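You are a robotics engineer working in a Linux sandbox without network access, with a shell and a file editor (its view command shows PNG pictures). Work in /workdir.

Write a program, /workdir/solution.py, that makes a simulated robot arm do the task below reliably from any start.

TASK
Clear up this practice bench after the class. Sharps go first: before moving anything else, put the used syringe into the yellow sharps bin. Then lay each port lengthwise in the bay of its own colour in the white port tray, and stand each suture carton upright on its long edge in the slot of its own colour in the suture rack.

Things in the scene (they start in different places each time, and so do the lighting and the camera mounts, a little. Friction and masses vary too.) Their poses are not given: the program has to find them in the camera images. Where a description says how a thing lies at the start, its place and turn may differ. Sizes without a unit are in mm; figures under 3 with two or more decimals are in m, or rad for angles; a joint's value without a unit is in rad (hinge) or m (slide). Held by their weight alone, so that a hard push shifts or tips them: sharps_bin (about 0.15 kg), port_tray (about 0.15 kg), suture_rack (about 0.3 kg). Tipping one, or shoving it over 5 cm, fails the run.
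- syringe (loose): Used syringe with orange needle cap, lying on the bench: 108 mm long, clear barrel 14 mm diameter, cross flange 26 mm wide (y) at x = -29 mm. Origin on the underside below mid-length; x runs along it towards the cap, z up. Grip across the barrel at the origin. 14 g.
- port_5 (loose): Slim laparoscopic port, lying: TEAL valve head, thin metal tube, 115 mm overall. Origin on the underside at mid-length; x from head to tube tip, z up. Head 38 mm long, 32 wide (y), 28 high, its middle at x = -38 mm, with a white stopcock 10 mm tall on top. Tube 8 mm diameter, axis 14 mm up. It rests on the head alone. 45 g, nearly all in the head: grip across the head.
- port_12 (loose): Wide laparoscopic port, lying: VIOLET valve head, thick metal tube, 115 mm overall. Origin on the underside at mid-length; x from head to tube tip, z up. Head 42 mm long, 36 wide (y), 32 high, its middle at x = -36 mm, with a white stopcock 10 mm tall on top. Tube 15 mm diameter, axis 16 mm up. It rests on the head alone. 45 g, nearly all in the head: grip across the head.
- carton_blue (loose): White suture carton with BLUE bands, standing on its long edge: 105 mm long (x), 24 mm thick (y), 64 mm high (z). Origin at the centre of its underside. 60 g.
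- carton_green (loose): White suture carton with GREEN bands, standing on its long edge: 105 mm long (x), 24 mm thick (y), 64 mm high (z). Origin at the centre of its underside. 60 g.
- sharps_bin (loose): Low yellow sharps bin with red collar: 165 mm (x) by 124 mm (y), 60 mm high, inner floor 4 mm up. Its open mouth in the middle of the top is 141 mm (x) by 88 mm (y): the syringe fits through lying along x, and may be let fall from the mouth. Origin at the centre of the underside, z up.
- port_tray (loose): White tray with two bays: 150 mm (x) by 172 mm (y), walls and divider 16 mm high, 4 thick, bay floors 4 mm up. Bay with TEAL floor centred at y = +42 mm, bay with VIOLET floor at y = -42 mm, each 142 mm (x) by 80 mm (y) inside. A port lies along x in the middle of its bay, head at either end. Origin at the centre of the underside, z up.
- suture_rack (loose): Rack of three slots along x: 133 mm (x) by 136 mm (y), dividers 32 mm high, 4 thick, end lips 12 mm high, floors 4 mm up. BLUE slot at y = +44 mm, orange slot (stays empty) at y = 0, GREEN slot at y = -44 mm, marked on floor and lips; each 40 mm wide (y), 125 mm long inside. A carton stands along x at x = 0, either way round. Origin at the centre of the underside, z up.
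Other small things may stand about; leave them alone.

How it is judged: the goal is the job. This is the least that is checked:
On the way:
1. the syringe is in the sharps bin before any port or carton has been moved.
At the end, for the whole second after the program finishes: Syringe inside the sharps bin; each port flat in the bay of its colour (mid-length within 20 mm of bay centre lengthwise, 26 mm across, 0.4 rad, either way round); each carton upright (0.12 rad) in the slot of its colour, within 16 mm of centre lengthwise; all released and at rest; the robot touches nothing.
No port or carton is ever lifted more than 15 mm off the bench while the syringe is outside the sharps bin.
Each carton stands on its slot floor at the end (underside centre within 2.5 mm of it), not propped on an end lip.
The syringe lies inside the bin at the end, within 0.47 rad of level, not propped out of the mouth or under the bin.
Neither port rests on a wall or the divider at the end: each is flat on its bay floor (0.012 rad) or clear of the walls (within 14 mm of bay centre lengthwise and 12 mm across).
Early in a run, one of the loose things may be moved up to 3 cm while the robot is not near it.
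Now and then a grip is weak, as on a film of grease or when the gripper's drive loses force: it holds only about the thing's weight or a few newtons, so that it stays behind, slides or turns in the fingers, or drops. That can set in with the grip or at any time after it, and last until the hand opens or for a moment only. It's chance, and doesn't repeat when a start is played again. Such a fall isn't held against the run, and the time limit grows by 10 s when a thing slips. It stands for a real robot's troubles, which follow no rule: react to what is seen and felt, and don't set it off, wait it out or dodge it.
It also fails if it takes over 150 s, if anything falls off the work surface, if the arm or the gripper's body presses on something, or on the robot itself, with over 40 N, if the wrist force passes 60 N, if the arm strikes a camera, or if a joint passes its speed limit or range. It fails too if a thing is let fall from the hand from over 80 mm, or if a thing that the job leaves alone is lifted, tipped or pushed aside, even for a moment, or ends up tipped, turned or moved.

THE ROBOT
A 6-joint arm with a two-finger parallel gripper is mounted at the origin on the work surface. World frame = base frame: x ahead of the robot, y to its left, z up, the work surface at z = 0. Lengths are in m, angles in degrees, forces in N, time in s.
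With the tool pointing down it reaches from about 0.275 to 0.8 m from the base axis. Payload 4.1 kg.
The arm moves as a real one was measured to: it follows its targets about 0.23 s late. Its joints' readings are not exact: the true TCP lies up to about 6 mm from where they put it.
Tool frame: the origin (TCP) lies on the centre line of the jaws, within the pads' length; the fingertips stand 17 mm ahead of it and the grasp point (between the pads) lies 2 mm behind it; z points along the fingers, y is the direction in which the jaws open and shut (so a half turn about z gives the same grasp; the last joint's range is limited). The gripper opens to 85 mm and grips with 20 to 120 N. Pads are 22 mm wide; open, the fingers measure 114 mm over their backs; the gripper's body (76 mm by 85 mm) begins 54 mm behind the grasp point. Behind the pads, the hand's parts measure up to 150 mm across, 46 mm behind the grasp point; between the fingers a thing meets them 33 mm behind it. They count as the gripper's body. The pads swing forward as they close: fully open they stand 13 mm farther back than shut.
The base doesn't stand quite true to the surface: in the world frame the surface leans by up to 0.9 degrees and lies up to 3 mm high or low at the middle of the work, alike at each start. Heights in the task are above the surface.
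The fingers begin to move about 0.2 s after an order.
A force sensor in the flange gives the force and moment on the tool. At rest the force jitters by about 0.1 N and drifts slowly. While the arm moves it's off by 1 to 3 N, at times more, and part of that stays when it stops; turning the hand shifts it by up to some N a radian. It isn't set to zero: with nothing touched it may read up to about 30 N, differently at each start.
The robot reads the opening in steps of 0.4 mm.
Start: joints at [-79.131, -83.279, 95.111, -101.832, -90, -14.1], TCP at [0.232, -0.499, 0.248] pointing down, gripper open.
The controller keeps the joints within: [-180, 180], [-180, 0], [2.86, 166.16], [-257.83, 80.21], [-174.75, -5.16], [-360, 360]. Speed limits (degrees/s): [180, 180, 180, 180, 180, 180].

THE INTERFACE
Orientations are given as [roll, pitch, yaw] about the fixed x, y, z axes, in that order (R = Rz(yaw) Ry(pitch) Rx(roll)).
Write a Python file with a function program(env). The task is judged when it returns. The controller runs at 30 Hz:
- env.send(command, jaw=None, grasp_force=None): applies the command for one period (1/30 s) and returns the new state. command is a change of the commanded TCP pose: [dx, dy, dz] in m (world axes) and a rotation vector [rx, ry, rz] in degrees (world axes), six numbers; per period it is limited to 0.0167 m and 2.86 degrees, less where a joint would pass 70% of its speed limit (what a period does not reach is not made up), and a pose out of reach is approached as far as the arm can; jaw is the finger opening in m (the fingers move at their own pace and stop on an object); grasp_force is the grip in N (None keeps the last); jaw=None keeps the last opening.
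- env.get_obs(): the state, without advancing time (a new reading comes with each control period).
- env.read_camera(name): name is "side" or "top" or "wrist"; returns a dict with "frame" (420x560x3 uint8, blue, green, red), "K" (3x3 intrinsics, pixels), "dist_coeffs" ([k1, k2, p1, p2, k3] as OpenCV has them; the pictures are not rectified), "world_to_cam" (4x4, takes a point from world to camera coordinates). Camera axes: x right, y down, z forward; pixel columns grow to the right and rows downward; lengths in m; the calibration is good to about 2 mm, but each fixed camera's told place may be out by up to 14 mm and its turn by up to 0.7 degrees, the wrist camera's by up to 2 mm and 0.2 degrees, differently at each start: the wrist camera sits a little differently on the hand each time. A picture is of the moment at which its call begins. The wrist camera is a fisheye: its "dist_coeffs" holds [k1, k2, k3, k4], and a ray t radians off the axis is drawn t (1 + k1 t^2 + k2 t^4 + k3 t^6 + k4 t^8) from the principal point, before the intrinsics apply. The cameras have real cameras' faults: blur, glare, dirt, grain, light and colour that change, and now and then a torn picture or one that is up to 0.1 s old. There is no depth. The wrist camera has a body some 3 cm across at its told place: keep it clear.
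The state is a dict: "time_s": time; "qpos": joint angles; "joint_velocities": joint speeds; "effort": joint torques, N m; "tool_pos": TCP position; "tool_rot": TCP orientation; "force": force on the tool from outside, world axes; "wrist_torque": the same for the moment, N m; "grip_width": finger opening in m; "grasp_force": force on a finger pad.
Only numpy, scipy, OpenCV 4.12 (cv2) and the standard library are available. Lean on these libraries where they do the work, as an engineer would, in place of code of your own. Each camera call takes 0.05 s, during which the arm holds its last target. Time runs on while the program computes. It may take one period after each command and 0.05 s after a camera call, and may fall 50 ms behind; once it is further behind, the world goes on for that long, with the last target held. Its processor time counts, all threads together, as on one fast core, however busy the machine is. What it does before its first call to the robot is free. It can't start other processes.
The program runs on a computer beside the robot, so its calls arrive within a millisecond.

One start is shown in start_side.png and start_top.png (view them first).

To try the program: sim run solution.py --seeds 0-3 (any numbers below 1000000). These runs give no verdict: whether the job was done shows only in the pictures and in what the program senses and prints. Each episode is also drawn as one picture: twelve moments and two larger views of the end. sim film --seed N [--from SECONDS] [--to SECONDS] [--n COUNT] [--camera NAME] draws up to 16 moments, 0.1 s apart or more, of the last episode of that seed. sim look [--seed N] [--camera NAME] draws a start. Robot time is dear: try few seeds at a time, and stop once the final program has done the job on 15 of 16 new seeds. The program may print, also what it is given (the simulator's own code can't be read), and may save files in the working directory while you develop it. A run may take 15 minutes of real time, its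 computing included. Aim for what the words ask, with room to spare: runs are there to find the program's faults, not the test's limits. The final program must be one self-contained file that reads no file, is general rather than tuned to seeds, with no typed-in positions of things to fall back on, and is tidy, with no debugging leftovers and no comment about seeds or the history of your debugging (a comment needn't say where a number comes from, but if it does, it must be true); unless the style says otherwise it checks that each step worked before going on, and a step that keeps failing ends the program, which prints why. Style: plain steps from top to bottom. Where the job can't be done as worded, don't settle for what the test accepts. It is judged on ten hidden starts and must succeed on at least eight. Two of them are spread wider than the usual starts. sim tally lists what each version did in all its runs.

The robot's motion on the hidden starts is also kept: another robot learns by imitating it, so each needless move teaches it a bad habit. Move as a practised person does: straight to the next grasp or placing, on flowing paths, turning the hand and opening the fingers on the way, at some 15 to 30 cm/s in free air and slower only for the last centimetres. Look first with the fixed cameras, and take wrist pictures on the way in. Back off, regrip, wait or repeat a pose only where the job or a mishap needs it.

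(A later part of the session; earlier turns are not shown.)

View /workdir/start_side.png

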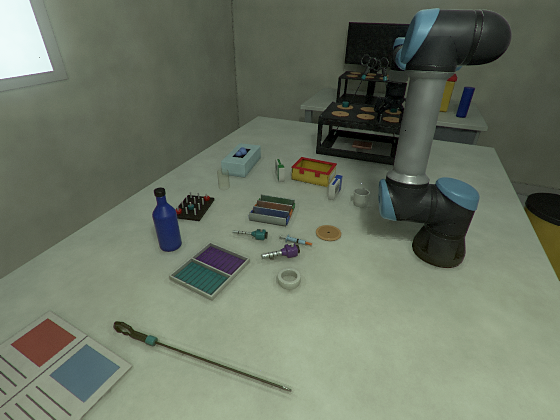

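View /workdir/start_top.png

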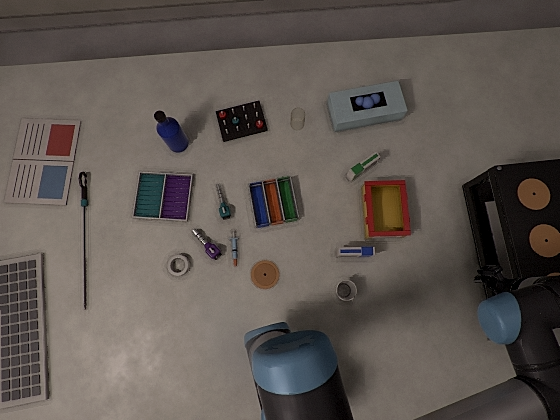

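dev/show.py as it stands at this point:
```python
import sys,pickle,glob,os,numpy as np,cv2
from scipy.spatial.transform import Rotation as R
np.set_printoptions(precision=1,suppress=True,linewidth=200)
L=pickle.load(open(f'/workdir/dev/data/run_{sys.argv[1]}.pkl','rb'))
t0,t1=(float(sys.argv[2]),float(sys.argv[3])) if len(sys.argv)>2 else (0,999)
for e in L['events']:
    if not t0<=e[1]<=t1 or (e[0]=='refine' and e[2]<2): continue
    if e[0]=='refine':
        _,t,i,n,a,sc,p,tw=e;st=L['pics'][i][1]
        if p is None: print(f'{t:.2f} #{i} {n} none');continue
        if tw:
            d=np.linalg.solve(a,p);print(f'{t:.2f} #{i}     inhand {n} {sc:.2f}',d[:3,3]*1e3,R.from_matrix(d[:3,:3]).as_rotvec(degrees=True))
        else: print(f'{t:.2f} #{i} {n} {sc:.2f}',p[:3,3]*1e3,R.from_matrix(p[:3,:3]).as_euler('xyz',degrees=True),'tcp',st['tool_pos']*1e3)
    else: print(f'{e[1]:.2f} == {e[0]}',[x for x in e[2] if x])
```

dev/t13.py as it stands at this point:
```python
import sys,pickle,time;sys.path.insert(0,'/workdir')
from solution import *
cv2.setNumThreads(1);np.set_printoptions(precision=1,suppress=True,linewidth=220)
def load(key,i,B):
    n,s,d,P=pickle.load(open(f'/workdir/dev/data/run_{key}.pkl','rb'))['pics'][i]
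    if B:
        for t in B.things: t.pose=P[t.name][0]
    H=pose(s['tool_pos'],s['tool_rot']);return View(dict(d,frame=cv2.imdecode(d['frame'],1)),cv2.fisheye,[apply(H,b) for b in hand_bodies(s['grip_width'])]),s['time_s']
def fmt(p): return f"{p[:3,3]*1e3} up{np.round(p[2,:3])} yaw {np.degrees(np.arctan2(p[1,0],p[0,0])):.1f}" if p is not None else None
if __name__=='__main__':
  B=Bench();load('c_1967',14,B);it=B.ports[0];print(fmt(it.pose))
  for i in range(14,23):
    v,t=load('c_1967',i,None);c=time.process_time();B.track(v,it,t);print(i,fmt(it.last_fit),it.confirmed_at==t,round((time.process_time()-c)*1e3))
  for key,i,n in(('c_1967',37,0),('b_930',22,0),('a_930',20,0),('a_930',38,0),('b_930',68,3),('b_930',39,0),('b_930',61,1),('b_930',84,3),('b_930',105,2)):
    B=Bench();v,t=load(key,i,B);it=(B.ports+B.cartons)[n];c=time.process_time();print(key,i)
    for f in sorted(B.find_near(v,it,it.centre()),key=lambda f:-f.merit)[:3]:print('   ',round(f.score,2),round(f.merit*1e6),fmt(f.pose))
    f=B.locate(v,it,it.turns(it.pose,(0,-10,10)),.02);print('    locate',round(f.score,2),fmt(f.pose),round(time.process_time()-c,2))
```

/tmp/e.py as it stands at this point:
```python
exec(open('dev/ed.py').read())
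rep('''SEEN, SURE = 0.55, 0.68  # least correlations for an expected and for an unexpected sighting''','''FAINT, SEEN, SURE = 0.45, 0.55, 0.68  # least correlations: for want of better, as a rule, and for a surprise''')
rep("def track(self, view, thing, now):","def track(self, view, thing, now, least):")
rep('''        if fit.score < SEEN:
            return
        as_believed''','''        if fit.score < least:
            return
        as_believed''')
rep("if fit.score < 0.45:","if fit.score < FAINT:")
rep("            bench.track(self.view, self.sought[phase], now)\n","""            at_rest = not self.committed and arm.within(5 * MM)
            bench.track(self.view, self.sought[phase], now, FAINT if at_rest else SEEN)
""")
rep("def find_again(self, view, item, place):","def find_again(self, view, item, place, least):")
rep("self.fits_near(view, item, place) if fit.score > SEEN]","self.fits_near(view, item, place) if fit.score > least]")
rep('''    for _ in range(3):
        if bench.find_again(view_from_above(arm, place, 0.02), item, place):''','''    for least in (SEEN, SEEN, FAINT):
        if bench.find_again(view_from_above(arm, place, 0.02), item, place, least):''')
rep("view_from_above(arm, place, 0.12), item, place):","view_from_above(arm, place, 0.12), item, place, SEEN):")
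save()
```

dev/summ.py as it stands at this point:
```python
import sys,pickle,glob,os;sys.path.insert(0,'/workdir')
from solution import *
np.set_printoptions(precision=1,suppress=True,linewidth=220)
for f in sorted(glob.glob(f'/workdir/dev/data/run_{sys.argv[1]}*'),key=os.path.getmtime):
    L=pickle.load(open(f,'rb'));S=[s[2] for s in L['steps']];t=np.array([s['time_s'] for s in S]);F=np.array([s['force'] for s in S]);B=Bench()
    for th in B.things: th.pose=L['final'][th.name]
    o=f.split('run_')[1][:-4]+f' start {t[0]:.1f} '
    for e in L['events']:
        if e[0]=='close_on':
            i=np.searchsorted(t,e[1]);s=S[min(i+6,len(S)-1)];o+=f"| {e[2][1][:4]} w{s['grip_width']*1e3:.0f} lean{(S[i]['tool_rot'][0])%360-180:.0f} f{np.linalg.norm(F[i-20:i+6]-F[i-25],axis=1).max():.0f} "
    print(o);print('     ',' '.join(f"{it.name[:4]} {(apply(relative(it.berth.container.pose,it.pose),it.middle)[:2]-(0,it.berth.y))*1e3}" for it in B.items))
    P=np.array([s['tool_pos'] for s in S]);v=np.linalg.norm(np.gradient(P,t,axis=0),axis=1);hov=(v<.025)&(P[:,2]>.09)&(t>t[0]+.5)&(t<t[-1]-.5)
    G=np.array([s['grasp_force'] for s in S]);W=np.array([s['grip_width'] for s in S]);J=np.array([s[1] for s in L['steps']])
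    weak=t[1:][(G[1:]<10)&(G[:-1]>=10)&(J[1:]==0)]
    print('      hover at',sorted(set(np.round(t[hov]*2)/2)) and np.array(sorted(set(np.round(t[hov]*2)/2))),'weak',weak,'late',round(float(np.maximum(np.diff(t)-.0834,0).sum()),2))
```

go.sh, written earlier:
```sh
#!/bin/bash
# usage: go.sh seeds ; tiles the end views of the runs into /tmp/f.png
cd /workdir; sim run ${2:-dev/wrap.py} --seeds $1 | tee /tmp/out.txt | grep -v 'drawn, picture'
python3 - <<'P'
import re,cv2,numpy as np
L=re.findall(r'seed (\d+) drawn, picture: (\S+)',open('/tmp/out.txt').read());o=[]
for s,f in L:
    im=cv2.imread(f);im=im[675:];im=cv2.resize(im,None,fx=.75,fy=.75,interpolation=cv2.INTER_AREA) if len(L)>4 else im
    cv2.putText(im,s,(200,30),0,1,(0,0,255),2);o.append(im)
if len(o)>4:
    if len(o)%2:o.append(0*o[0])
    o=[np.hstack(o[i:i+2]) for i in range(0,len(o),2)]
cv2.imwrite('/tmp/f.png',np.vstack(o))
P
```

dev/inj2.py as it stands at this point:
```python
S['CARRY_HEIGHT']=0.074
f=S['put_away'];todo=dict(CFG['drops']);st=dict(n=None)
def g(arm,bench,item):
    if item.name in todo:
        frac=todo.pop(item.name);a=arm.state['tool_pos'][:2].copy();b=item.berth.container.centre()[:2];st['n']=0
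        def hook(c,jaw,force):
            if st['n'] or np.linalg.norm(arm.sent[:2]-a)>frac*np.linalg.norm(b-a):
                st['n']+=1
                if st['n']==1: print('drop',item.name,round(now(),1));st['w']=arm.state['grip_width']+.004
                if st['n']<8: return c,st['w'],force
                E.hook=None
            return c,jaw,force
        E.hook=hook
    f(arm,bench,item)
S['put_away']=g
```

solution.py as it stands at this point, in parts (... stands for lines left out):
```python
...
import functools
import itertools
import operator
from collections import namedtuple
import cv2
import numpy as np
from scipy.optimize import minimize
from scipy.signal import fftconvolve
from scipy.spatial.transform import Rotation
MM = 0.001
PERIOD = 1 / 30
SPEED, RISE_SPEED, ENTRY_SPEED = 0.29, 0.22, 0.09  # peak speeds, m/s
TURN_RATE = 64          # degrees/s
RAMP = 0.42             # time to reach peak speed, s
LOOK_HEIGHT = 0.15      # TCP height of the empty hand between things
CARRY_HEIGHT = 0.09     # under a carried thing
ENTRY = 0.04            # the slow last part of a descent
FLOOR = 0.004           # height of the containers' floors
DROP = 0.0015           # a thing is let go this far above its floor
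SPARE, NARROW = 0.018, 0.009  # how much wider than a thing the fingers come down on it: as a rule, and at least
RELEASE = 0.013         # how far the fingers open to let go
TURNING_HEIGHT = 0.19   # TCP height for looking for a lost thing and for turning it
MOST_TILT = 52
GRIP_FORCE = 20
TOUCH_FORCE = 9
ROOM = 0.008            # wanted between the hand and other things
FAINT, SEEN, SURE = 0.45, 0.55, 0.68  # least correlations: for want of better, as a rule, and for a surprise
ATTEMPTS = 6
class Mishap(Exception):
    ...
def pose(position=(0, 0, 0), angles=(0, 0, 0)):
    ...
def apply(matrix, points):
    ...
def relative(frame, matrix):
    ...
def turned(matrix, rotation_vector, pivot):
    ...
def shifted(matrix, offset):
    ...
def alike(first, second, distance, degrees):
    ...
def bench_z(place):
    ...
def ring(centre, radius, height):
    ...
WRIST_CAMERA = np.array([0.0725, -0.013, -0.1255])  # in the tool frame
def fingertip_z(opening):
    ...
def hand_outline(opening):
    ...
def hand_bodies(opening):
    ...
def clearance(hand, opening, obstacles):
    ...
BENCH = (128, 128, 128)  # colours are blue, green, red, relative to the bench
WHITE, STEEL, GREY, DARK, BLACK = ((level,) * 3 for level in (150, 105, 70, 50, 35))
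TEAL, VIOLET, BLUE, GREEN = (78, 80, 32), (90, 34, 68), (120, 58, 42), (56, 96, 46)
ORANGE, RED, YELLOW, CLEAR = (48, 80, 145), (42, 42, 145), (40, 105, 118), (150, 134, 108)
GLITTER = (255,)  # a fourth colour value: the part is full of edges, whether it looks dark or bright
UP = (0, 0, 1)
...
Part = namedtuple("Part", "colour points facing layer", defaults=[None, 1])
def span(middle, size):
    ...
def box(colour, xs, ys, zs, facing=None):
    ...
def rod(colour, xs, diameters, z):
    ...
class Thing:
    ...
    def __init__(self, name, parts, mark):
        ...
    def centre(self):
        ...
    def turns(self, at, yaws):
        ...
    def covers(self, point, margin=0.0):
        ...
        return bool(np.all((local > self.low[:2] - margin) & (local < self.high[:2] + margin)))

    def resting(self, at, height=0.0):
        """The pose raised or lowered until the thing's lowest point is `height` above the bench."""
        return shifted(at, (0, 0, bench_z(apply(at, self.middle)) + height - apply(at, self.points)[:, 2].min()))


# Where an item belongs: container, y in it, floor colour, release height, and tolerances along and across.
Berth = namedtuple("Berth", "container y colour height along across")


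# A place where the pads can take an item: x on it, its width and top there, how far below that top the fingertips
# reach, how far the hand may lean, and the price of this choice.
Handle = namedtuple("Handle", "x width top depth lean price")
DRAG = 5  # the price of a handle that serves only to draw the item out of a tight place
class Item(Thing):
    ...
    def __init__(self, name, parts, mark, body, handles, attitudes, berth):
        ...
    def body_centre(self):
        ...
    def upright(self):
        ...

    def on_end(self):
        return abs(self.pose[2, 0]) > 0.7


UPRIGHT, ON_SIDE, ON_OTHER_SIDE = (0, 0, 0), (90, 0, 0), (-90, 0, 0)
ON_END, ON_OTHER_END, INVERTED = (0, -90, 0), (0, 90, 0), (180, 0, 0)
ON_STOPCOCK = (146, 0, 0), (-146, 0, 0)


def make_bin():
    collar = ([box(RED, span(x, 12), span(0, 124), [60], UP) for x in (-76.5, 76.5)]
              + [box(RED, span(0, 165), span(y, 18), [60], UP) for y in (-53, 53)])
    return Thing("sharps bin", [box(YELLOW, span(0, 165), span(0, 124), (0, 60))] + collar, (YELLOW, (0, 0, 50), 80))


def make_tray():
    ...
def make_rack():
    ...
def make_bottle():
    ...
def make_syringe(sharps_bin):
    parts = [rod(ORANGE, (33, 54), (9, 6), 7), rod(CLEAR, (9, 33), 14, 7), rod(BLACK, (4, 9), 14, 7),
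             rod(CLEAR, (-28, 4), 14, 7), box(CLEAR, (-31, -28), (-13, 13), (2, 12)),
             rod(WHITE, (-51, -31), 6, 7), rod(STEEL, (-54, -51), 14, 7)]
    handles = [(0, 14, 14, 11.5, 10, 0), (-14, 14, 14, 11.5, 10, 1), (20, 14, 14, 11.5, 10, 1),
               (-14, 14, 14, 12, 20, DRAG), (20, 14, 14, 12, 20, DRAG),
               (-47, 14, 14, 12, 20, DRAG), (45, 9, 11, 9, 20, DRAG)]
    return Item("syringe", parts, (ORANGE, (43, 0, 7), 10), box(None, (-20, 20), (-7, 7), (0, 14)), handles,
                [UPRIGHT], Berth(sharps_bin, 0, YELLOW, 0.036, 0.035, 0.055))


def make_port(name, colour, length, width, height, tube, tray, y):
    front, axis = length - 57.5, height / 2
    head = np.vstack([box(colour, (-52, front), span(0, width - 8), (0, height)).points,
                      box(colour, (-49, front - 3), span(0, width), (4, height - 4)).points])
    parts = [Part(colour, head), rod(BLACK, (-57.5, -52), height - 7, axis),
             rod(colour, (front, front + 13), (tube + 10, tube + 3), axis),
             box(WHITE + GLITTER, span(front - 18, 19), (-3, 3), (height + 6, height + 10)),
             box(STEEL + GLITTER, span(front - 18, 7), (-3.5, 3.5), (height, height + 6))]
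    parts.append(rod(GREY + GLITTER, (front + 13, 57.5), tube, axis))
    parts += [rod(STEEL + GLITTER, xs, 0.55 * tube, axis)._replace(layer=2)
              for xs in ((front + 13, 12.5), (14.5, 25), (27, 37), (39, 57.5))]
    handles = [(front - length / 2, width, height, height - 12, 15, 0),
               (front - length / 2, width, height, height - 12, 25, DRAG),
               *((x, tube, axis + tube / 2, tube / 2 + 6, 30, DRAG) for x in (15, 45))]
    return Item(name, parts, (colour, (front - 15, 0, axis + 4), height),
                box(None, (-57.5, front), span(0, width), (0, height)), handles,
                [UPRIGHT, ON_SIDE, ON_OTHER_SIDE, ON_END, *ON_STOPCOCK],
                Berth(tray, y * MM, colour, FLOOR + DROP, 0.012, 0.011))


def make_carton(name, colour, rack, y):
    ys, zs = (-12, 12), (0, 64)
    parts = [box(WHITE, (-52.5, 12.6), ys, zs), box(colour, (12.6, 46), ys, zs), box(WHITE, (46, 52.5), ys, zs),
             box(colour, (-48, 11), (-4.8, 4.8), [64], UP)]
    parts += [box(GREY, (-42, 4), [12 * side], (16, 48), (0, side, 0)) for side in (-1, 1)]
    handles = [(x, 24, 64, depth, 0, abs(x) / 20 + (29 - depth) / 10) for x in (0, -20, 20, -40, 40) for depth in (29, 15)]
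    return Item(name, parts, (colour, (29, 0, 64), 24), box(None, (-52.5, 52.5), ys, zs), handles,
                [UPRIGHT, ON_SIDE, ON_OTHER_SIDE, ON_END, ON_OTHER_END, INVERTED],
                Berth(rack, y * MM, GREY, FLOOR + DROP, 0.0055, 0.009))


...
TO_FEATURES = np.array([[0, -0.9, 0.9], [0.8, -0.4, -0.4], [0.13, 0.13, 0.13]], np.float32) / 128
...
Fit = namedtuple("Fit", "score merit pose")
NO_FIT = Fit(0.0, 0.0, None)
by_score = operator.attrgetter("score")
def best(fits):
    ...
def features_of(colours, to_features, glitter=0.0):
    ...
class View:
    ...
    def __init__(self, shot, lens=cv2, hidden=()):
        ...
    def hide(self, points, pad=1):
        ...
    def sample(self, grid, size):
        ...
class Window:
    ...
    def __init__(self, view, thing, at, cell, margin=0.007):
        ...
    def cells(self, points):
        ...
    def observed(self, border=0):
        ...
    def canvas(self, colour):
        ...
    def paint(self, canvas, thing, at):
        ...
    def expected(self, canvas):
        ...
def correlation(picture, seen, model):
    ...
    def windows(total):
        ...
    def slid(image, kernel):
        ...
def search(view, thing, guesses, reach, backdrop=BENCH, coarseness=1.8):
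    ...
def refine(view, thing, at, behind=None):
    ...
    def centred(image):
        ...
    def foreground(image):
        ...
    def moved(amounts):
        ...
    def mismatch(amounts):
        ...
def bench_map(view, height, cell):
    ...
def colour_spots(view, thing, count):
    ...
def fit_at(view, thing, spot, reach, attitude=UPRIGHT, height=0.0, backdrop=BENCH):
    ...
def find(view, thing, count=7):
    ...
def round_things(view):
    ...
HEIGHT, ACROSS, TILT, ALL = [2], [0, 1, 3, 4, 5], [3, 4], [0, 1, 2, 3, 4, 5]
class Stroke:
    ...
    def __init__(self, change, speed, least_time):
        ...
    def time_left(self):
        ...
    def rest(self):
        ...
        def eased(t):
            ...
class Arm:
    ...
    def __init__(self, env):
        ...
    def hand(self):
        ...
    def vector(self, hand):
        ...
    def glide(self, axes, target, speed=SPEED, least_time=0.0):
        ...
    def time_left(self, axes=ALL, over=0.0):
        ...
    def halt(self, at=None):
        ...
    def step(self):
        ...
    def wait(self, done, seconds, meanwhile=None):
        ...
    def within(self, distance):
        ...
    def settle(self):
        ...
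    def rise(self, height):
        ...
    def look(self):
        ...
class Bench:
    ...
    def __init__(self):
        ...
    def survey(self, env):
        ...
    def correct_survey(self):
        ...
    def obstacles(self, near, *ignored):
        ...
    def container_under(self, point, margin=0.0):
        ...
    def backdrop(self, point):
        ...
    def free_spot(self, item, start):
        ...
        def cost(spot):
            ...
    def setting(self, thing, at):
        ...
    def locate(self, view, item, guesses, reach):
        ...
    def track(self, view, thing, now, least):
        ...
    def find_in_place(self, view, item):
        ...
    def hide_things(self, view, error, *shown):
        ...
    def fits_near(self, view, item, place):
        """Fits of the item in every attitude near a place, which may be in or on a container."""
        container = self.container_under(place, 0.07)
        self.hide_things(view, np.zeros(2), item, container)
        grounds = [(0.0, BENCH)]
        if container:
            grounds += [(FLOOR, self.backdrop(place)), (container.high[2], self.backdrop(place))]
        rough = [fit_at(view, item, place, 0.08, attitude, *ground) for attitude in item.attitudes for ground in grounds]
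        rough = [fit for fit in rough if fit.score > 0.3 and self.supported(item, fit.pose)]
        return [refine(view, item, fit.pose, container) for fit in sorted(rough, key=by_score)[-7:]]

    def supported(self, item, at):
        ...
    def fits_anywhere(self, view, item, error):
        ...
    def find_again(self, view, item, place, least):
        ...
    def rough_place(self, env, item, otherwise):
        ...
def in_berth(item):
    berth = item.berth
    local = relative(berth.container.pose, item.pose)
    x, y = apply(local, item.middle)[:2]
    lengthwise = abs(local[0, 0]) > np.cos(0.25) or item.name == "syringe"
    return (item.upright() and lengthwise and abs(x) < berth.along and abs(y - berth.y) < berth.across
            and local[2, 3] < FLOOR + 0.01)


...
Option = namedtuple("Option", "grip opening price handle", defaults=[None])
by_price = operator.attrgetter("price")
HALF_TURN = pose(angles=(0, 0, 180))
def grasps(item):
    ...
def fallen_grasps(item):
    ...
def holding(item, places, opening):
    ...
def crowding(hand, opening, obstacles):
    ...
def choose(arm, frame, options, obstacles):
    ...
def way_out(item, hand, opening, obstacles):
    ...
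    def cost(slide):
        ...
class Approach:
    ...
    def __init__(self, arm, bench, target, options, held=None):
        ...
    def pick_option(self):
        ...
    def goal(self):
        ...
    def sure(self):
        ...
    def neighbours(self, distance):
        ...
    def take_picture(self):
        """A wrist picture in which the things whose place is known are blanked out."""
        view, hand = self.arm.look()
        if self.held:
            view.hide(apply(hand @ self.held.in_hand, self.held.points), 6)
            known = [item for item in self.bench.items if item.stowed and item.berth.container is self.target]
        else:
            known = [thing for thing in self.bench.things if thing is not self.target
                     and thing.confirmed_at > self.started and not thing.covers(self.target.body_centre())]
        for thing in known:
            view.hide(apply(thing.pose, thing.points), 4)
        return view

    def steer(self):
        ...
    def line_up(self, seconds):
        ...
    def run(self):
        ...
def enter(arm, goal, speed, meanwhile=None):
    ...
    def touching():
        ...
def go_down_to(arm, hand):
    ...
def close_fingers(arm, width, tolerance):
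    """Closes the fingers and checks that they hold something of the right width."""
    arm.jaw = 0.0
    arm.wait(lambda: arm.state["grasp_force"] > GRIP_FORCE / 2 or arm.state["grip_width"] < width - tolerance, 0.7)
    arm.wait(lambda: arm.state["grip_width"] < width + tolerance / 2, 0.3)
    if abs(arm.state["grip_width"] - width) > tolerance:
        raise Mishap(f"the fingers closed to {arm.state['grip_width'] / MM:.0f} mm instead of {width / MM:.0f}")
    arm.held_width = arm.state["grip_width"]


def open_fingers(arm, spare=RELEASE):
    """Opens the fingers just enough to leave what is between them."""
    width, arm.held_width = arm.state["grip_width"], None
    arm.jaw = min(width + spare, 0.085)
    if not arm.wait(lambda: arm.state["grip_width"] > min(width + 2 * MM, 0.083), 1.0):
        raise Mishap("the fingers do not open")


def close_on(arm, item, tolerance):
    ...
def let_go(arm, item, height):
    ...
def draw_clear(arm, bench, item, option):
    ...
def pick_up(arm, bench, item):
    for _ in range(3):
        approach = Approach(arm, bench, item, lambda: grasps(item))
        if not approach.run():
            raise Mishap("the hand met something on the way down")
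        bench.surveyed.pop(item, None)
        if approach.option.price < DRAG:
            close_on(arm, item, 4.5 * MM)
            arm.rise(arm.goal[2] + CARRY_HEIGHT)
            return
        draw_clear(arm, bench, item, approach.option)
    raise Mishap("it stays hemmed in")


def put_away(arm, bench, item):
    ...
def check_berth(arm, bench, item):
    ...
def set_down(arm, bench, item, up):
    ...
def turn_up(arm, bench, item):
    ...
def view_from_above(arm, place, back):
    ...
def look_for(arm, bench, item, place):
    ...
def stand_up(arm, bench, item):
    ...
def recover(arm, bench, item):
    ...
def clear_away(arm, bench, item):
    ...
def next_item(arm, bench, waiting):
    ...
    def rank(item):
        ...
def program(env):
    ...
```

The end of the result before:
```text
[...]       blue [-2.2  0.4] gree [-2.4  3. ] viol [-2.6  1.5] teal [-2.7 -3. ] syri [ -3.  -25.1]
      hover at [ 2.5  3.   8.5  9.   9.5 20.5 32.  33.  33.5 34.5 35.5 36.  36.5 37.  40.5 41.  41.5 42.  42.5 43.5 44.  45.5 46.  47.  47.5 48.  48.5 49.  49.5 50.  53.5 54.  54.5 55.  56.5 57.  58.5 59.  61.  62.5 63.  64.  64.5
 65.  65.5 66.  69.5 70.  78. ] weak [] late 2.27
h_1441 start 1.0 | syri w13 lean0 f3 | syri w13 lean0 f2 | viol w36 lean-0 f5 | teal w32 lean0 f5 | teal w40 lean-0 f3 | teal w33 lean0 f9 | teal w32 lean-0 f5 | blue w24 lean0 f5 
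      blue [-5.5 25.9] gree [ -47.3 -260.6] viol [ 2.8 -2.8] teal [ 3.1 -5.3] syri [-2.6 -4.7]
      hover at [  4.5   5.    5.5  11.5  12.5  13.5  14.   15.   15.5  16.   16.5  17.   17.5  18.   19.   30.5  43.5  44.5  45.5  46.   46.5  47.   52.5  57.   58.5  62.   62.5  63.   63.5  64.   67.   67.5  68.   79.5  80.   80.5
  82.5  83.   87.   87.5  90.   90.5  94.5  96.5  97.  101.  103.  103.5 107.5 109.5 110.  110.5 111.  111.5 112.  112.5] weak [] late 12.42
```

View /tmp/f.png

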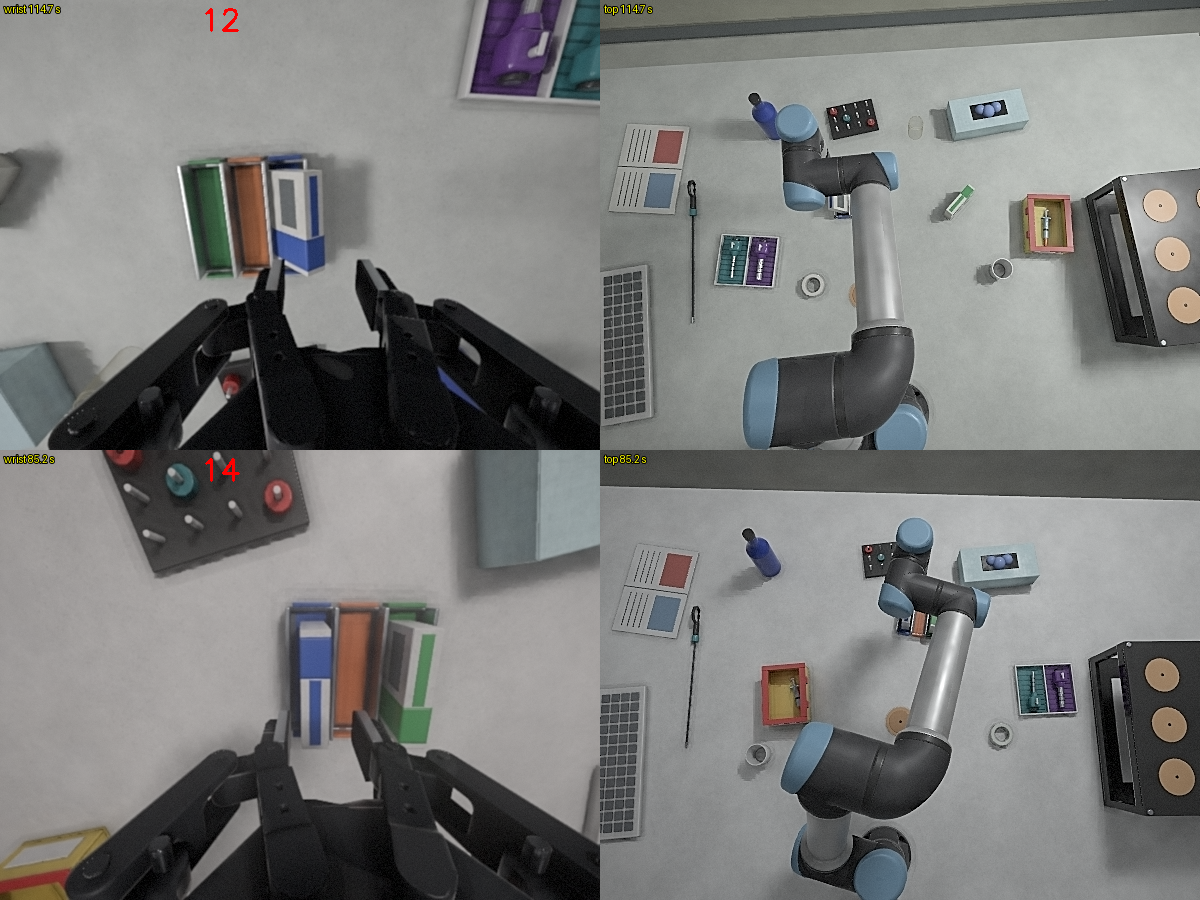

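```bash
cd /workdir && python3 dev/show.py h_1441 10.5 31 2>/dev/null| cut -c1-120 | grep -v 'none' | head -70; python3 dev/show.py h_1441 79 92 2>/dev/null| cut -c1-120
```

```bash
cd /workdir && sim film --seed 12 --from 10 --to 70 --n 16 --camera wrist
```

```text
11.15 == look_for ['syringe', 'inplace False']
12.30 #19 syringe 0.16 [ 567.8 -384.1    7.9] [   0.    0. -132.] tcp [ 506.9 -456.5  189.2]
12.30 #19 syringe 0.15 [ 561.6 -572.5    9.2] [  0.    0.  147.3] tcp [ 506.9 -456.5  189.2]
13.53 #20 syringe 0.21 [ 619.5 -451.     7.9] [  0.    0.  155.7] tcp [ 586.7 -449.1  189.9]
13.53 #21 syringe 0.42 [873.   83.9  11.1] [   0.     0.  -107.7] tcp [ 588.1 -448.9  190. ]
13.53 #21 syringe 0.64 [ 495.7 -374.1    7. ] [   0.     0.  -173.8] tcp [ 588.1 -448.9  190. ]
13.53 #22 syringe 0.36 [919.3  33.6  11.4] [   0.     0.  -179.1] tcp [ 588.2 -448.9  190. ]
13.53 #22 syringe 0.43 [270.   69.1   4. ] [ 0.   0.  54.8] tcp [ 588.2 -448.9  190. ]
15.06 #23 syringe 0.16 [ 407.  -373.6    7.5] [  0.    0.  -75.2] tcp [ 522.  -386.7  190.2]
15.06 #23 syringe 0.68 [ 500.1 -389.9    7.1] [   0.     0.  -174.7] tcp [ 522.  -386.7  190.2]
15.06 == look_for ['syringe']
15.06 #24 syringe 0.40 [ 500.4 -390.1    7.1] [   0.     0.  -174.2] tcp [ 520.6 -385.4  190. ]
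15.55 #24 sharps bin 0.78 [ 487.  -468.8    8.6] [ 0.   0.  -5.4] tcp [ 520.6 -385.4  190. ]
15.58 #24 green carton 0.89 [ 573.8 -218.1    7.9] [  0.    0.  -45.1] tcp [ 520.6 -385.4  190. ]
15.70 #25 syringe 0.40 [ 500.4 -389.7    7.1] [   0.     0.  -174.3] tcp [ 520.7 -385.3  190. ]
15.78 #25 sharps bin 0.78 [ 487.1 -468.2    8.6] [ 0.   0.  -5.2] tcp [ 520.7 -385.3  190. ]
15.82 #25 green carton 0.88 [ 573.8 -217.7    7.9] [  0.    0.  -44.9] tcp [ 520.7 -385.3  190. ]
15.88 #26 syringe 0.58 [ 499.8 -389.9    7.1] [   0.     0.  -174.6] tcp [ 521.3 -384.9  190. ]
16.07 #27 syringe 0.58 [ 500.4 -390.4    7.1] [   0.     0.  -175.6] tcp [ 524.7 -382.6  189.8]
17.38 #28 syringe 0.19 [ 381.1 -375.2    7.6] [  0.   0. -66.] tcp [ 521.7 -388.1  189.6]
17.38 #28 syringe 0.65 [ 500.  -389.9    7.1] [   0.     0.  -174.5] tcp [ 521.7 -388.1  189.6]
17.38 == look_for ['syringe']
17.38 #29 syringe 0.43 [ 500.6 -390.3    7.1] [   0.     0.  -174.2] tcp [ 520.4 -388.7  189.9]
17.79 #29 sharps bin 0.79 [ 487.3 -468.6    8.6] [ 0.   0.  -5.2] tcp [ 520.4 -388.7  189.9]
17.82 #29 green carton 0.85 [ 573.6 -218.2    7.9] [  0.   0. -45.] tcp [ 520.4 -388.7  189.9]
17.89 #30 syringe 0.46 [ 500.7 -390.     7.1] [   0.     0.  -173.3] tcp [ 520.3 -388.8  190. ]
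17.98 #30 sharps bin 0.79 [ 487.2 -468.4    8.6] [ 0.   0.  -5.4] tcp [ 520.3 -388.8  190. ]
18.01 #30 green carton 0.79 [ 573.9 -218.     7.9] [  0.    0.  -44.7] tcp [ 520.3 -388.8  190. ]
18.07 #31 syringe 0.54 [ 500.3 -389.7    7.1] [   0.    0. -175.] tcp [ 521.1 -388.2  189.9]
18.26 #32 syringe 0.58 [ 500.  -389.8    7.1] [   0.     0.  -174.3] tcp [ 525.  -384.9  189.8]
18.44 #33 syringe 0.61 [ 500.7 -389.9    7.1] [   0.     0.  -174.9] tcp [ 532.5 -378.6  189.4]
18.62 #34 syringe 0.60 [ 500.1 -389.8    7.1] [   0.     0.  -174.7] tcp [ 539.7 -372.1  189.3]
18.81 #35 syringe 0.61 [ 500.7 -389.9    7.1] [   0.     0.  -175.2] tcp [ 543.9 -368.5  188.7]
18.99 #36 syringe 0.61 [ 500.2 -389.7    7.1] [   0.     0.  -174.8] tcp [ 545.2 -367.6  181.4]
19.18 #37 syringe 0.63 [ 500.3 -389.8    7.1] [   0.     0.  -175.2] tcp [ 545.7 -367.6  162.6]
19.36 #38 syringe 0.63 [ 500.2 -389.6    7.1] [   0.    0. -175.] tcp [ 545.9 -367.6  136.3]
20.48 == enter []
21.98 == enter []
22.84 == draw_clear ['syringe']
22.84 #41 syringe 0.64 [ 470.8 -339.2    7.1] [   0.     0.  -176.6] tcp [ 516.9 -329.2   78.1]
22.93 #41 sharps bin 0.72 [ 486.2 -469.4    8.6] [ 0.   0.  -5.2] tcp [ 516.9 -329.2   78.1]
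23.02 #42 syringe 0.67 [ 470.4 -339.3    7.1] [   0.     0.  -176.5] tcp [ 517.1 -329.3  111.4]
23.11 #42 sharps bin 0.73 [ 486.7 -468.9    8.6] [ 0.   0.  -5.3] tcp [ 517.1 -329.3  111.4]
23.21 #43 syringe 0.65 [ 470.5 -339.3    7.1] [   0.     0.  -176.4] tcp [ 515.4 -329.4  134.6]
23.39 #44 syringe 0.66 [ 468.5 -337.7    7.1] [   0.     0.  -175.9] tcp [ 507.9 -330.9  145.5]
23.57 #45 syringe 0.68 [ 470.5 -339.3    7.1] [   0.     0.  -176.7] tcp [ 494.2 -334.2  147.4]
23.76 #46 syringe 0.69 [ 470.5 -339.4    7.1] [   0.     0.  -176.8] tcp [ 480.2 -336.9  140.4]
23.94 #47 syringe 0.70 [ 470.5 -339.3    7.1] [   0.     0.  -176.3] tcp [ 472.8 -338.5  122.1]
24.12 #48 syringe 0.70 [ 470.1 -339.4    7.1] [   0.     0.  -176.6] tcp [ 471.1 -339.3   97.8]
24.31 #49 syringe 0.74 [ 470.3 -339.4    7.1] [   0.     0.  -176.6] tcp [ 470.7 -339.4   77.1]
25.02 == enter []
25.39 == close_on ['syringe']
25.82 #50 sharps bin 0.69 [ 485.6 -466.8    8.6] [ 0.   0.  -5.4] tcp [ 470.3 -339.3   40.6]
26.01 #51 sharps bin 0.68 [ 487.1 -466.4    8.6] [ 0.  0. -4.] tcp [ 470.5 -339.6   64.9]
26.19 #52 sharps bin 0.71 [ 487.  -467.6    8.6] [ 0.   0.  -4.9] tcp [ 470.9 -342.2   85.9]
26.38 #53 sharps bin 0.75 [ 486.1 -467.7    8.6] [ 0.   0.  -4.9] tcp [ 472.6 -355.3   96.6]
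26.56 #54 sharps bin 0.76 [ 486.2 -467.5    8.6] [ 0.   0.  -4.8] tcp [ 476.4 -382.7   99.9]
26.74 #55 sharps bin 0.75 [ 485.4 -468.7    8.6] [ 0.   0.  -4.8] tcp [ 480.8 -417.1  102.2]
27.79 == enter []
28.49 == let_go ['syringe']
28.49 #56 syringe 0.83 [ 482.5 -473.2   12.6] [ -0.   -0.  170.3] tcp [ 485.4 -468.7   84.8]
28.49 == check_berth ['syringe']
29.68 #57 violet port 0.67 [ 683.3 -183.2    9.9] [  0.   0. 150.] tcp [ 613.6 -312.3  150. ]
29.76 #57 green carton 0.68 [ 575.2 -215.8    7.9] [  0.   0. -46.] tcp [ 613.6 -312.3  150. ]
29.86 #58 violet port 0.64 [ 690.3 -177.7    9.9] [  0.    0.  155.8] tcp [ 643.5 -275.   150. ]
29.94 #58 green carton 0.70 [ 575.6 -214.8    7.9] [  0.    0.  -46.7] tcp [ 643.5 -275.   150. ]
30.04 #59 violet port 0.68 [ 686.3 -181.5    9.9] [  0.    0.  149.1] tcp [ 670.7 -243.3  150.1]
30.23 #60 violet port 0.66 [ 685.5 -180.6    9.9] [  0.    0.  148.8] tcp [ 696.7 -217.5  150.1]
30.41 #61 violet port 0.72 [ 685.1 -180.9    9.9] [  0.    0.  149.9] tcp [ 714.  -201.8  150.1]
30.59 #62 violet port 0.72 [ 685.  -181.     9.9] [  0.    0.  149.7] tcp [ 717.8 -198.6  148.9]
79.03 #116 suture rack 0.85 [629.   74.7   8.4] [0.  0.  0.4] tcp [580.4  97.5 131.9]
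79.22 #117 suture rack 0.89 [627.4  75.7   8.4] [0.  0.  0.5] tcp [608.6 110.  131.7]
79.40 #118 suture rack 0.89 [626.2  75.4   8.4] [0.  0.  0.6] tcp [623.1 116.7 131.4]
79.55 #119 blue carton none
79.55 == look_for ['blue carton', 'inplace False']
80.67 #120 blue carton 0.63 [667.3 144.2 103.7] [-180.     0.  -161.5] tcp [645.2 118.9 189. ]
80.67 #120 blue carton 0.56 [671.7  91.5  51.7] [ 90.    0.  166.5] tcp [645.2 118.9 189. ]
80.67 #120 blue carton 0.62 [619.6 124.2  75.7] [180.   0.   3.] tcp [645.2 118.9 189. ]
80.67 #120 blue carton 0.62 [695.9 155.3  23.7] [-90.    0.  165.3] tcp [645.2 118.9 189. ]
80.67 #120 blue carton 0.62 [680.3  93.6  23.7] [ 90.   0. 166.] tcp [645.2 118.9 189. ]
80.67 #120 blue carton 0.63 [696.6 156.1  19.7] [-90.    0.  166.1] tcp [645.2 118.9 189. ]
80.67 #120 blue carton 0.63 [681.   93.6  19.7] [ 90.    0.  165.6] tcp [645.2 118.9 189. ]
80.67 #120 blue carton none
80.67 #120 blue carton none
80.67 #120 blue carton none
80.67 #120 blue carton none
80.67 #120 blue carton 0.84 [621.9 144.8   8.1] [ 0.   0.  -1.6] tcp [645.2 118.9 189. ]
80.67 == look_for ['blue carton']
80.67 #121 blue carton 0.67 [623.  144.5   8.1] [ 0.   0.  -1.4] tcp [646.5 118.9 190. ]
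82.74 #121 suture rack 0.75 [627.   75.5   8.4] [0.  0.  1.4] tcp [646.5 118.9 190. ]
82.84 #122 blue carton 0.67 [623.  144.5   8.1] [ 0.   0.  -1.4] tcp [646.4 119.  190. ]
82.92 #122 suture rack 0.74 [627.2  74.9   8.4] [0. 0. 1.] tcp [646.4 119.  190. ]
83.03 #123 blue carton 0.88 [620.6 143.9   8.1] [ 0.   0.  -1.2] tcp [643.6 121.8 189.9]
83.21 #124 blue carton 0.87 [620.5 144.2   8.1] [ 0.   0.  -0.9] tcp [634.2 131.9 190. ]
83.39 #125 blue carton none
83.58 #126 blue carton none
83.76 #127 blue carton none
83.94 #128 blue carton 0.88 [619.5 145.1   8.1] [ 0.   0.  -1.2] tcp [620.8 144.2 139. ]
84.12 #129 blue carton 0.80 [620.9 145.1   8.1] [ 0.   0.  -0.7] tcp [620.7 144.2 120.2]
84.81 == enter []
87.31 #130 blue carton 0.59 [671.5  96.1  51.7] [ 90.    0.  164.6] tcp [639.5 144.8 189. ]
87.31 #130 blue carton 0.61 [677.4 145.5  75.6] [ 180.     0.  -168.1] tcp [639.5 144.8 189. ]
87.31 #130 blue carton 0.62 [667.1 144.6 103.6] [ 180.    0. -166.] tcp [639.5 144.8 189. ]
87.31 #130 blue carton 0.63 [698.  155.2  23.6] [-90.    0.  163.6] tcp [639.5 144.8 189. ]
87.31 #130 blue carton 0.65 [699.4 155.   19.6] [-90.  -0. 163.] tcp [639.5 144.8 189. ]
87.31 #130 blue carton 0.63 [679.3  93.4  23.7] [ 90.    0.  162.6] tcp [639.5 144.8 189. ]
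87.31 #130 blue carton 0.65 [680.4  93.2  19.7] [ 90.   0. 163.] tcp [639.5 144.8 189. ]
87.31 #130 blue carton 0.72 [680.3 146.8  72. ] [ 180.     0.  -178.6] tcp [639.5 144.8 189. ]
87.31 #130 blue carton 0.73 [713.5 169.9  60.5] [162.8  90.    0. ] tcp [639.5 144.8 189. ]
87.31 #130 blue carton none
87.31 #130 blue carton none
87.31 #130 blue carton 0.85 [622.  149.1   8. ] [ 0.   0.  -1.5] tcp [639.5 144.8 189. ]
87.31 == look_for ['blue carton']
87.31 #131 blue carton 0.65 [622.6 147.9   8. ] [ 0.   0.  -1.9] tcp [640.8 144.8 190. ]
89.83 #131 suture rack 0.73 [628.1  78.4   8.4] [0.  0.  0.3] tcp [640.8 144.8 190. ]
89.92 #132 blue carton 0.65 [622.6 148.4   8. ] [ 0.   0.  -1.7] tcp [640.7 144.9 190. ]
90.01 #132 suture rack 0.73 [627.6  78.5   8.4] [0.  0.  0.3] tcp [640.7 144.9 190. ]
90.11 #133 blue carton 0.87 [621.  148.2   8. ] [ 0.   0.  -1.2] tcp [636.5 145.8 189.9]
90.29 #134 blue carton none
90.47 #135 blue carton none
90.66 #136 blue carton none
90.84 #137 blue carton none
91.03 #138 blue carton none
91.21 #139 blue carton 0.85 [621.2 148.    8. ] [ 0.  0. -1.] tcp [621.1 148.1 120.1]
91.89 == enter []
```

```text
picture: /workdir/pics/part_5_12.png
```

```bash
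cd /workdir/dev && cat > t21.py <<'E'
from t13 import *
import warnings;warnings.simplefilter('ignore')
for key,i,n in(('h_1441',120,0),('h_1441',130,0),('f_359',93,1)):
    B=Bench();v,t=load(key,i,B);it=B.cartons[n];rack=B.containers[2];place=apply(rack.pose,(0,it.berth.y,.04))
    for a in (0,20,27,33,40,-27,-33):
        r=fit_at(v,it,place,.08,(a,0,0),FLOOR,GREY);f=refine(v,it,r.pose,rack)
        print(key,i,a,round(r.score,2),round(f.score,2),round(f.merit*1e6),fmt(f.pose),(relative(rack.pose,f.pose)[:3,3]*1e3) if f.pose is not None else '')
E
python3 t21.py
```

View /workdir/pics/part_5_12.png

```text
h_1441 120 0 0.51 0.59 414 [676.8 150.7  11.7] up[0. 0. 1.] yaw -161.8 [51.4 74.8  3.3]
h_1441 120 20 0.51 0.66 808 [680.2 123.6  15.8] up[0. 0. 1.] yaw -177.5 [54.5 47.6  7.5]
h_1441 120 27 0.56 0.57 447 [682.1 125.1  17.1] up[0. 0. 1.] yaw -165.2 [56.5 49.1  8.8]
h_1441 120 33 0.58 0.56 434 [683.1 120.9  18.2] up[0. 1. 1.] yaw -166.2 [57.4 44.8  9.9]
h_1441 120 40 0.58 0.56 431 [684.3 116.   19.4] up[0. 1. 1.] yaw -168.9 [58.5 39.9 11.1]
h_1441 120 -27 0.74 0.82 2345 [622.1 116.   17.1] up[ 0. -0.  1.] yaw 0.7 [-3.6 40.6  8.8]
h_1441 120 -33 0.77 0.84 2631 [621.8 111.9  18.2] up[ 0. -1.  1.] yaw 0.0 [-4.  36.6  9.9]
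h_1441 130 0 0.61 0.0 0 None 
h_1441 130 20 0.61 0.6 526 [681.  126.2  15.8] up[0. 0. 1.] yaw -174.3 [54.7 50.3  7.5]
h_1441 130 27 0.6 0.63 673 [681.9 121.2  17.2] up[0. 0. 1.] yaw -175.5 [55.6 45.3  8.8]
h_1441 130 33 0.59 0.65 764 [681.9 115.9  18.2] up[0. 1. 1.] yaw -177.2 [55.5 40.   9.9]
h_1441 130 40 0.57 0.62 646 [682.5 113.1  19.4] up[0. 1. 1.] yaw -178.1 [56.  37.1 11.1]
h_1441 130 -27 0.7 0.78 1710 [622.3 119.3  17.1] up[ 0. -0.  1.] yaw 0.0 [-4.  44.4  8.8]
h_1441 130 -33 0.79 0.83 2302 [622.4 115.1  18.2] up[ 0. -1.  1.] yaw -0.5 [-4.  40.2  9.9]
f_359 93 0 0.71 0.83 1079 [529.6 402.2  11.3] up[0. 0. 1.] yaw -2.4 [ -0.4 -45.7   3. ]
f_359 93 20 0.61 0.7 576 [530.5 422.4  15.4] up[0. 0. 1.] yaw -3.9 [ -0.9 -25.6   7.2]
f_359 93 27 0.52 0.53 185 [532.4 427.2  16.8] up[0. 0. 1.] yaw -7.0 [  0.6 -20.7   8.6]
f_359 93 33 0.47 0.39 61 [535.1 430.6  17.9] up[0. 1. 1.] yaw -10.2 [  3.  -17.1   9.7]
f_359 93 40 0.42 0.3 20 [536.6 436.6  19.1] up[0. 1. 1.] yaw -10.3 [  4.1 -10.9  10.9]
f_359 93 -27 0.53 0.55 230 [529.3 376.1  16.6] up[ 0. -0.  1.] yaw 0.8 [  1.2 -71.8   8.4]
f_359 93 -33 0.51 0.51 165 [530.7 371.   17.7] up[ 0. -1.  1.] yaw 1.7 [  2.9 -76.8   9.5]
```

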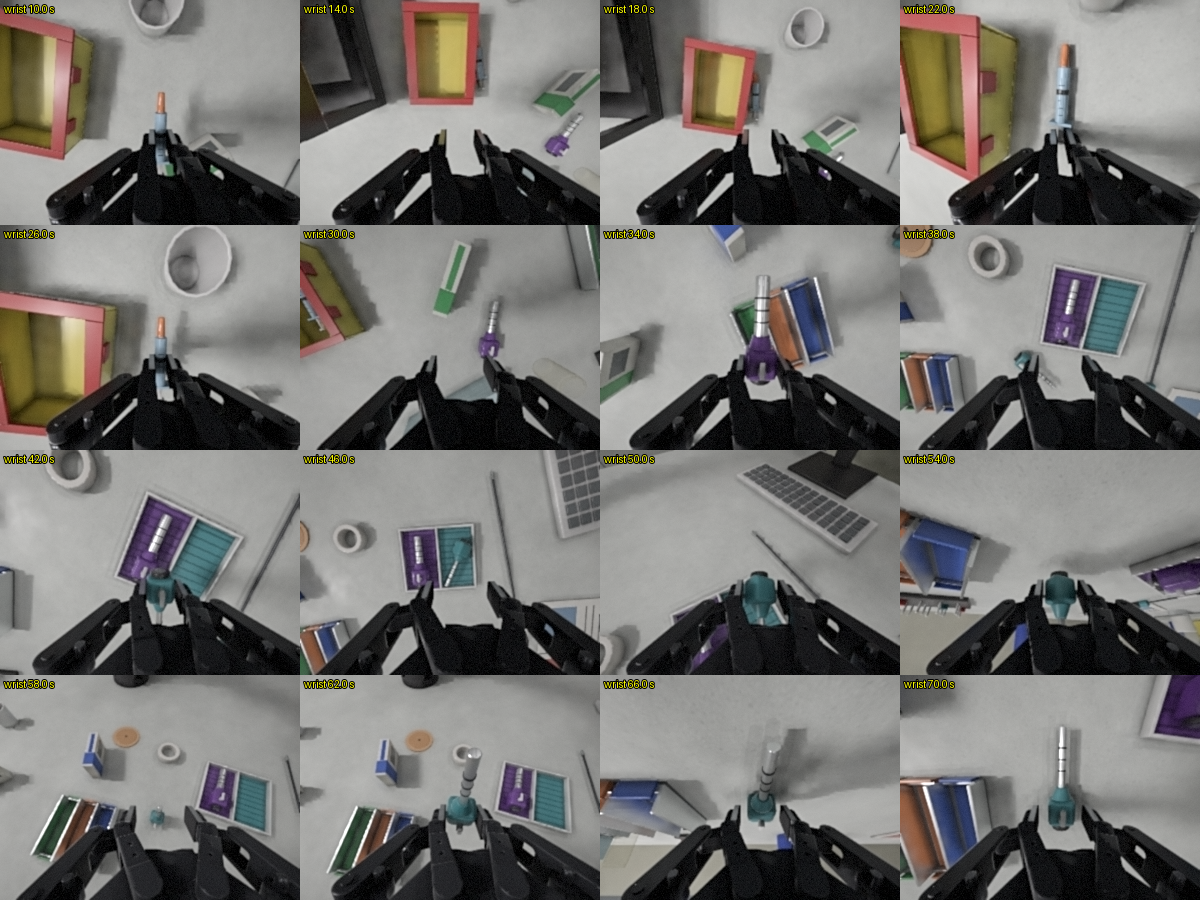

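```bash
cd /workdir && cat > /tmp/e.py <<'E'
exec(open('dev/ed.py').read())
rep("ON_STOPCOCK = (146, 0, 0), (-146, 0, 0)\n","ON_STOPCOCK = (146, 0, 0), (-146, 0, 0)\nLEANING = (33, 0, 0), (-33, 0, 0)  # a carton in its slot, against a divider\n")
rep('''        grounds = [(0.0, BENCH)]
        if container:
            grounds += [(FLOOR, self.backdrop(place)), (container.high[2], self.backdrop(place))]
        rough = [fit_at(view, item, place, 0.08, attitude, *ground) for attitude in item.attitudes for ground in grounds]
''','''        cases = [(attitude, 0.0, BENCH) for attitude in item.attitudes]
        if container:
            cases += itertools.product(item.attitudes, (FLOOR, container.high[2]), [self.backdrop(place)])
            if item in self.cartons:
                cases += [(attitude, FLOOR, GREY) for attitude in LEANING]
        rough = [fit_at(view, item, place, 0.08, *case) for case in cases]
''')
between("    handles = [(x, 24, 64","    return Item(name, parts, (colour, (29","""    handles = [(x, 24, 64, depth, lean, price + abs(x) / 20)
               for x in (0, -20, 20, -40, 40) for depth, lean, price in ((29, 0, 0), (15, 0 if x else 20, 1))]
""")
rep('''            known = [thing for thing in self.bench.things if thing is not self.target
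                     and thing.confirmed_at > self.started and not thing.covers(self.target.body_centre())]''','''            known = [thing for thing in self.bench.things if thing.high[2] > self.target.high[2]
                     and thing.confirmed_at > self.started and not thing.covers(self.target.body_centre())]''')
rep('"""A wrist picture in which the things whose place is known are blanked out."""','"""A wrist picture in which the known things that may stand in front of the target are blanked out."""')
rep('''    arm.held_width = arm.state["grip_width"]
''','''    arm.held_width = min(arm.state["grip_width"], width)
''')
rep('''            close_on(arm, item, 4.5 * MM)
''','''            strict = item in bench.ports and arm.hand()[2, 2] < -0.99  # On its side a port is only 6 mm wider.
            close_on(arm, item, (4.5 if strict else 10) * MM)
''')
rep('''    lengthwise = abs(local[0, 0]) > np.cos(0.25) or item.name == "syringe"
    return (item.upright() and lengthwise and abs(x) < berth.along and abs(y - berth.y) < berth.across
            and local[2, 3] < FLOOR + 0.01)''','''    return (local[2, 2] > 0.99 and local[2, 3] < FLOOR + 0.01 and abs(x) < berth.along
            and abs(y - berth.y) < berth.across and abs(local[0, 0]) >= np.cos(np.radians(berth.skew)))''')
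rep('''# Where an item belongs: container, y in it, floor colour, release height, and tolerances along and across.
Berth = namedtuple("Berth", "container y colour height along across")''','''# Where an item belongs: container, y in it, floor colour, release height, and tolerances along, across and in turn.
Berth = namedtuple("Berth", "container y colour height along across skew")''')
rep("0.036, 0.035, 0.055))","0.036, 0.04, 0.056, 90))")
rep("0.012, 0.011))","0.012, 0.011, 14))")
rep("0.0055, 0.009))","0.0055, 0.009, 10))")
save()
E
python3 /tmp/e.py; python3 - <<'E'
from solution import *
B=Bench()
for it in B.items: print(it.name,len(grasps(it)),max(o.price for o in grasps(it) if o.handle.price<DRAG))
E
cat > dev/inj2.py <<'E'
S['CARRY_HEIGHT']=0.074
f=S['put_away'];todo=dict(CFG['drops']);st=dict(n=None)
def g(arm,bench,item):
    if item.name in todo:
        frac=todo.pop(item.name);a=arm.state['tool_pos'][:2].copy();b=S['apply'](item.berth.container.pose,(0,item.berth.y,0))[:2];st['n']=0;z=[0]
        def hook(c,jaw,force):
            z[0]=max(z[0],arm.sent[2])
            if st['n'] or (np.linalg.norm(arm.sent[:2]-a)>frac*np.linalg.norm(b-a) if frac<1 else False) or z[0]-arm.sent[2]>max(frac,1)*.001:
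                st['n']+=1
                if st['n']==1: print('drop',item.name,round(now(),1));st['w']=arm.state['grip_width']+.004
                if st['n']<8: return c,st['w'],force
                E.hook=None
            return c,jaw,force
        E.hook=hook
    f(arm,bench,item)
S['put_away']=g
E
echo '{"tag":"i","inject":"inj2.py","drops":{"violet port":15,"green carton":0.9,"blue carton":0.95}}' > dev/cfg.json; dev/go.sh 12,13; python3 dev/summ.py i | cut -c1-300
```

View /tmp/f.png

```text
blue carton 72 4.2
green carton 72 4.2
violet port 102 2.575
teal port 102 2.575
syringe 132 2.95
seed 12: stopped at 44.23 s: the force at the wrist passed 60 N (44.23 s, 4.56 s of it while the program computed)
  peaks (forces smoothed over 0.04 s; joint_speed as a share of its limit): {'wrist_N': 61.31, 'joint_speed': 0.36}
  printed:
    drop violet port 18.9
    19.5 s, violet port: it slipped out of the fingers.
    log i_1441 t 44.2
seed 13: ran (130.77 s, 13.68 s of it while the program computed)
  peaks (forces smoothed over 0.04 s; joint_speed as a share of its limit): {'wrist_N': 18.25, 'joint_speed': 0.58}
  printed:
    drop violet port 24.1
    24.7 s, violet port: it slipped out of the fingers.
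    32.3 s, violet port: the fingers closed to 29 mm instead of 43.
    drop blue carton 47.5
    48.1 s, blue carton: it slipped out of the fingers.
    55.3 s, blue carton: it slipped out of the fingers.
    62.8 s, blue carton: the hand met something on the way down.
    72.5 s, blue carton: it is not seen in its place.
    drop green carton 88.8
    89.4 s, green carton: it slipped out of the fingers.
    The bench is clear.
    log i_-1360 t 129.3
2 run
i_1441 start 0.9 | syri w13 lean0 f4 | viol w36 lean-0 f6 | viol w36 lean0 f4 | viol w36 lean0 f4 
      blue [-190.1  -76.8] gree [ -61.3 -246.1] viol [  46.1 -174.9] teal [ 145.4 -123. ] syri [-9.  34.7]
      hover at [ 4.5  5.   5.5 20.5 21.5 23.5 24.  26.  26.5 27.  27.5 28.  28.5 29.  33.  36.5 37.  37.5 38.  41.5 42.  42.5 43.  43.5] weak [19.9] late 3.77
i_-1360 start 0.8 | syri w13 lean0 f3 | teal w32 lean-0 f6 | viol w36 lean0 f8 | viol w36 lean0 f3 | blue w24 lean0 f7 | blue w50 lean0 f12 | blue w31 lean-0 f18 | blue w24 lean-33 f3 | gree w24 lean-0 f3 | gree w63 lean0 f24 | gree w63 lean0 f9 | gree w24 lean0 f1 | gree w24 lean0 f7 
      blue [ 0.3 -2.3] gree [ 1.6 -0. ] viol [1.1 2.9] teal [-0.   0.1] syri [ -2.8 -41.5]
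      hover at [ 12.5  13.   25.5  26.5  29.   29.5  30.   30.5  34.5  36.   39.5  48.5  49.   49.5  51.5  52.   52.5  53.   57.5  58.   60.   61.   61.5  64.5  65.   66.5  67.   72.5  73.5  76.5  77.   77.5  78.   78.5  81.   81.5
  85.5  89.5  90.   91.   92.5  93.5  97.5  98.  101.  101.5 102.  102.5 103.  106.5 107.  107.5 108.  109.5 110.  111.5 112.  113.5 114.  115.5 116.  118.  118.5 122.5 123. ] weak [] late 13.04
```

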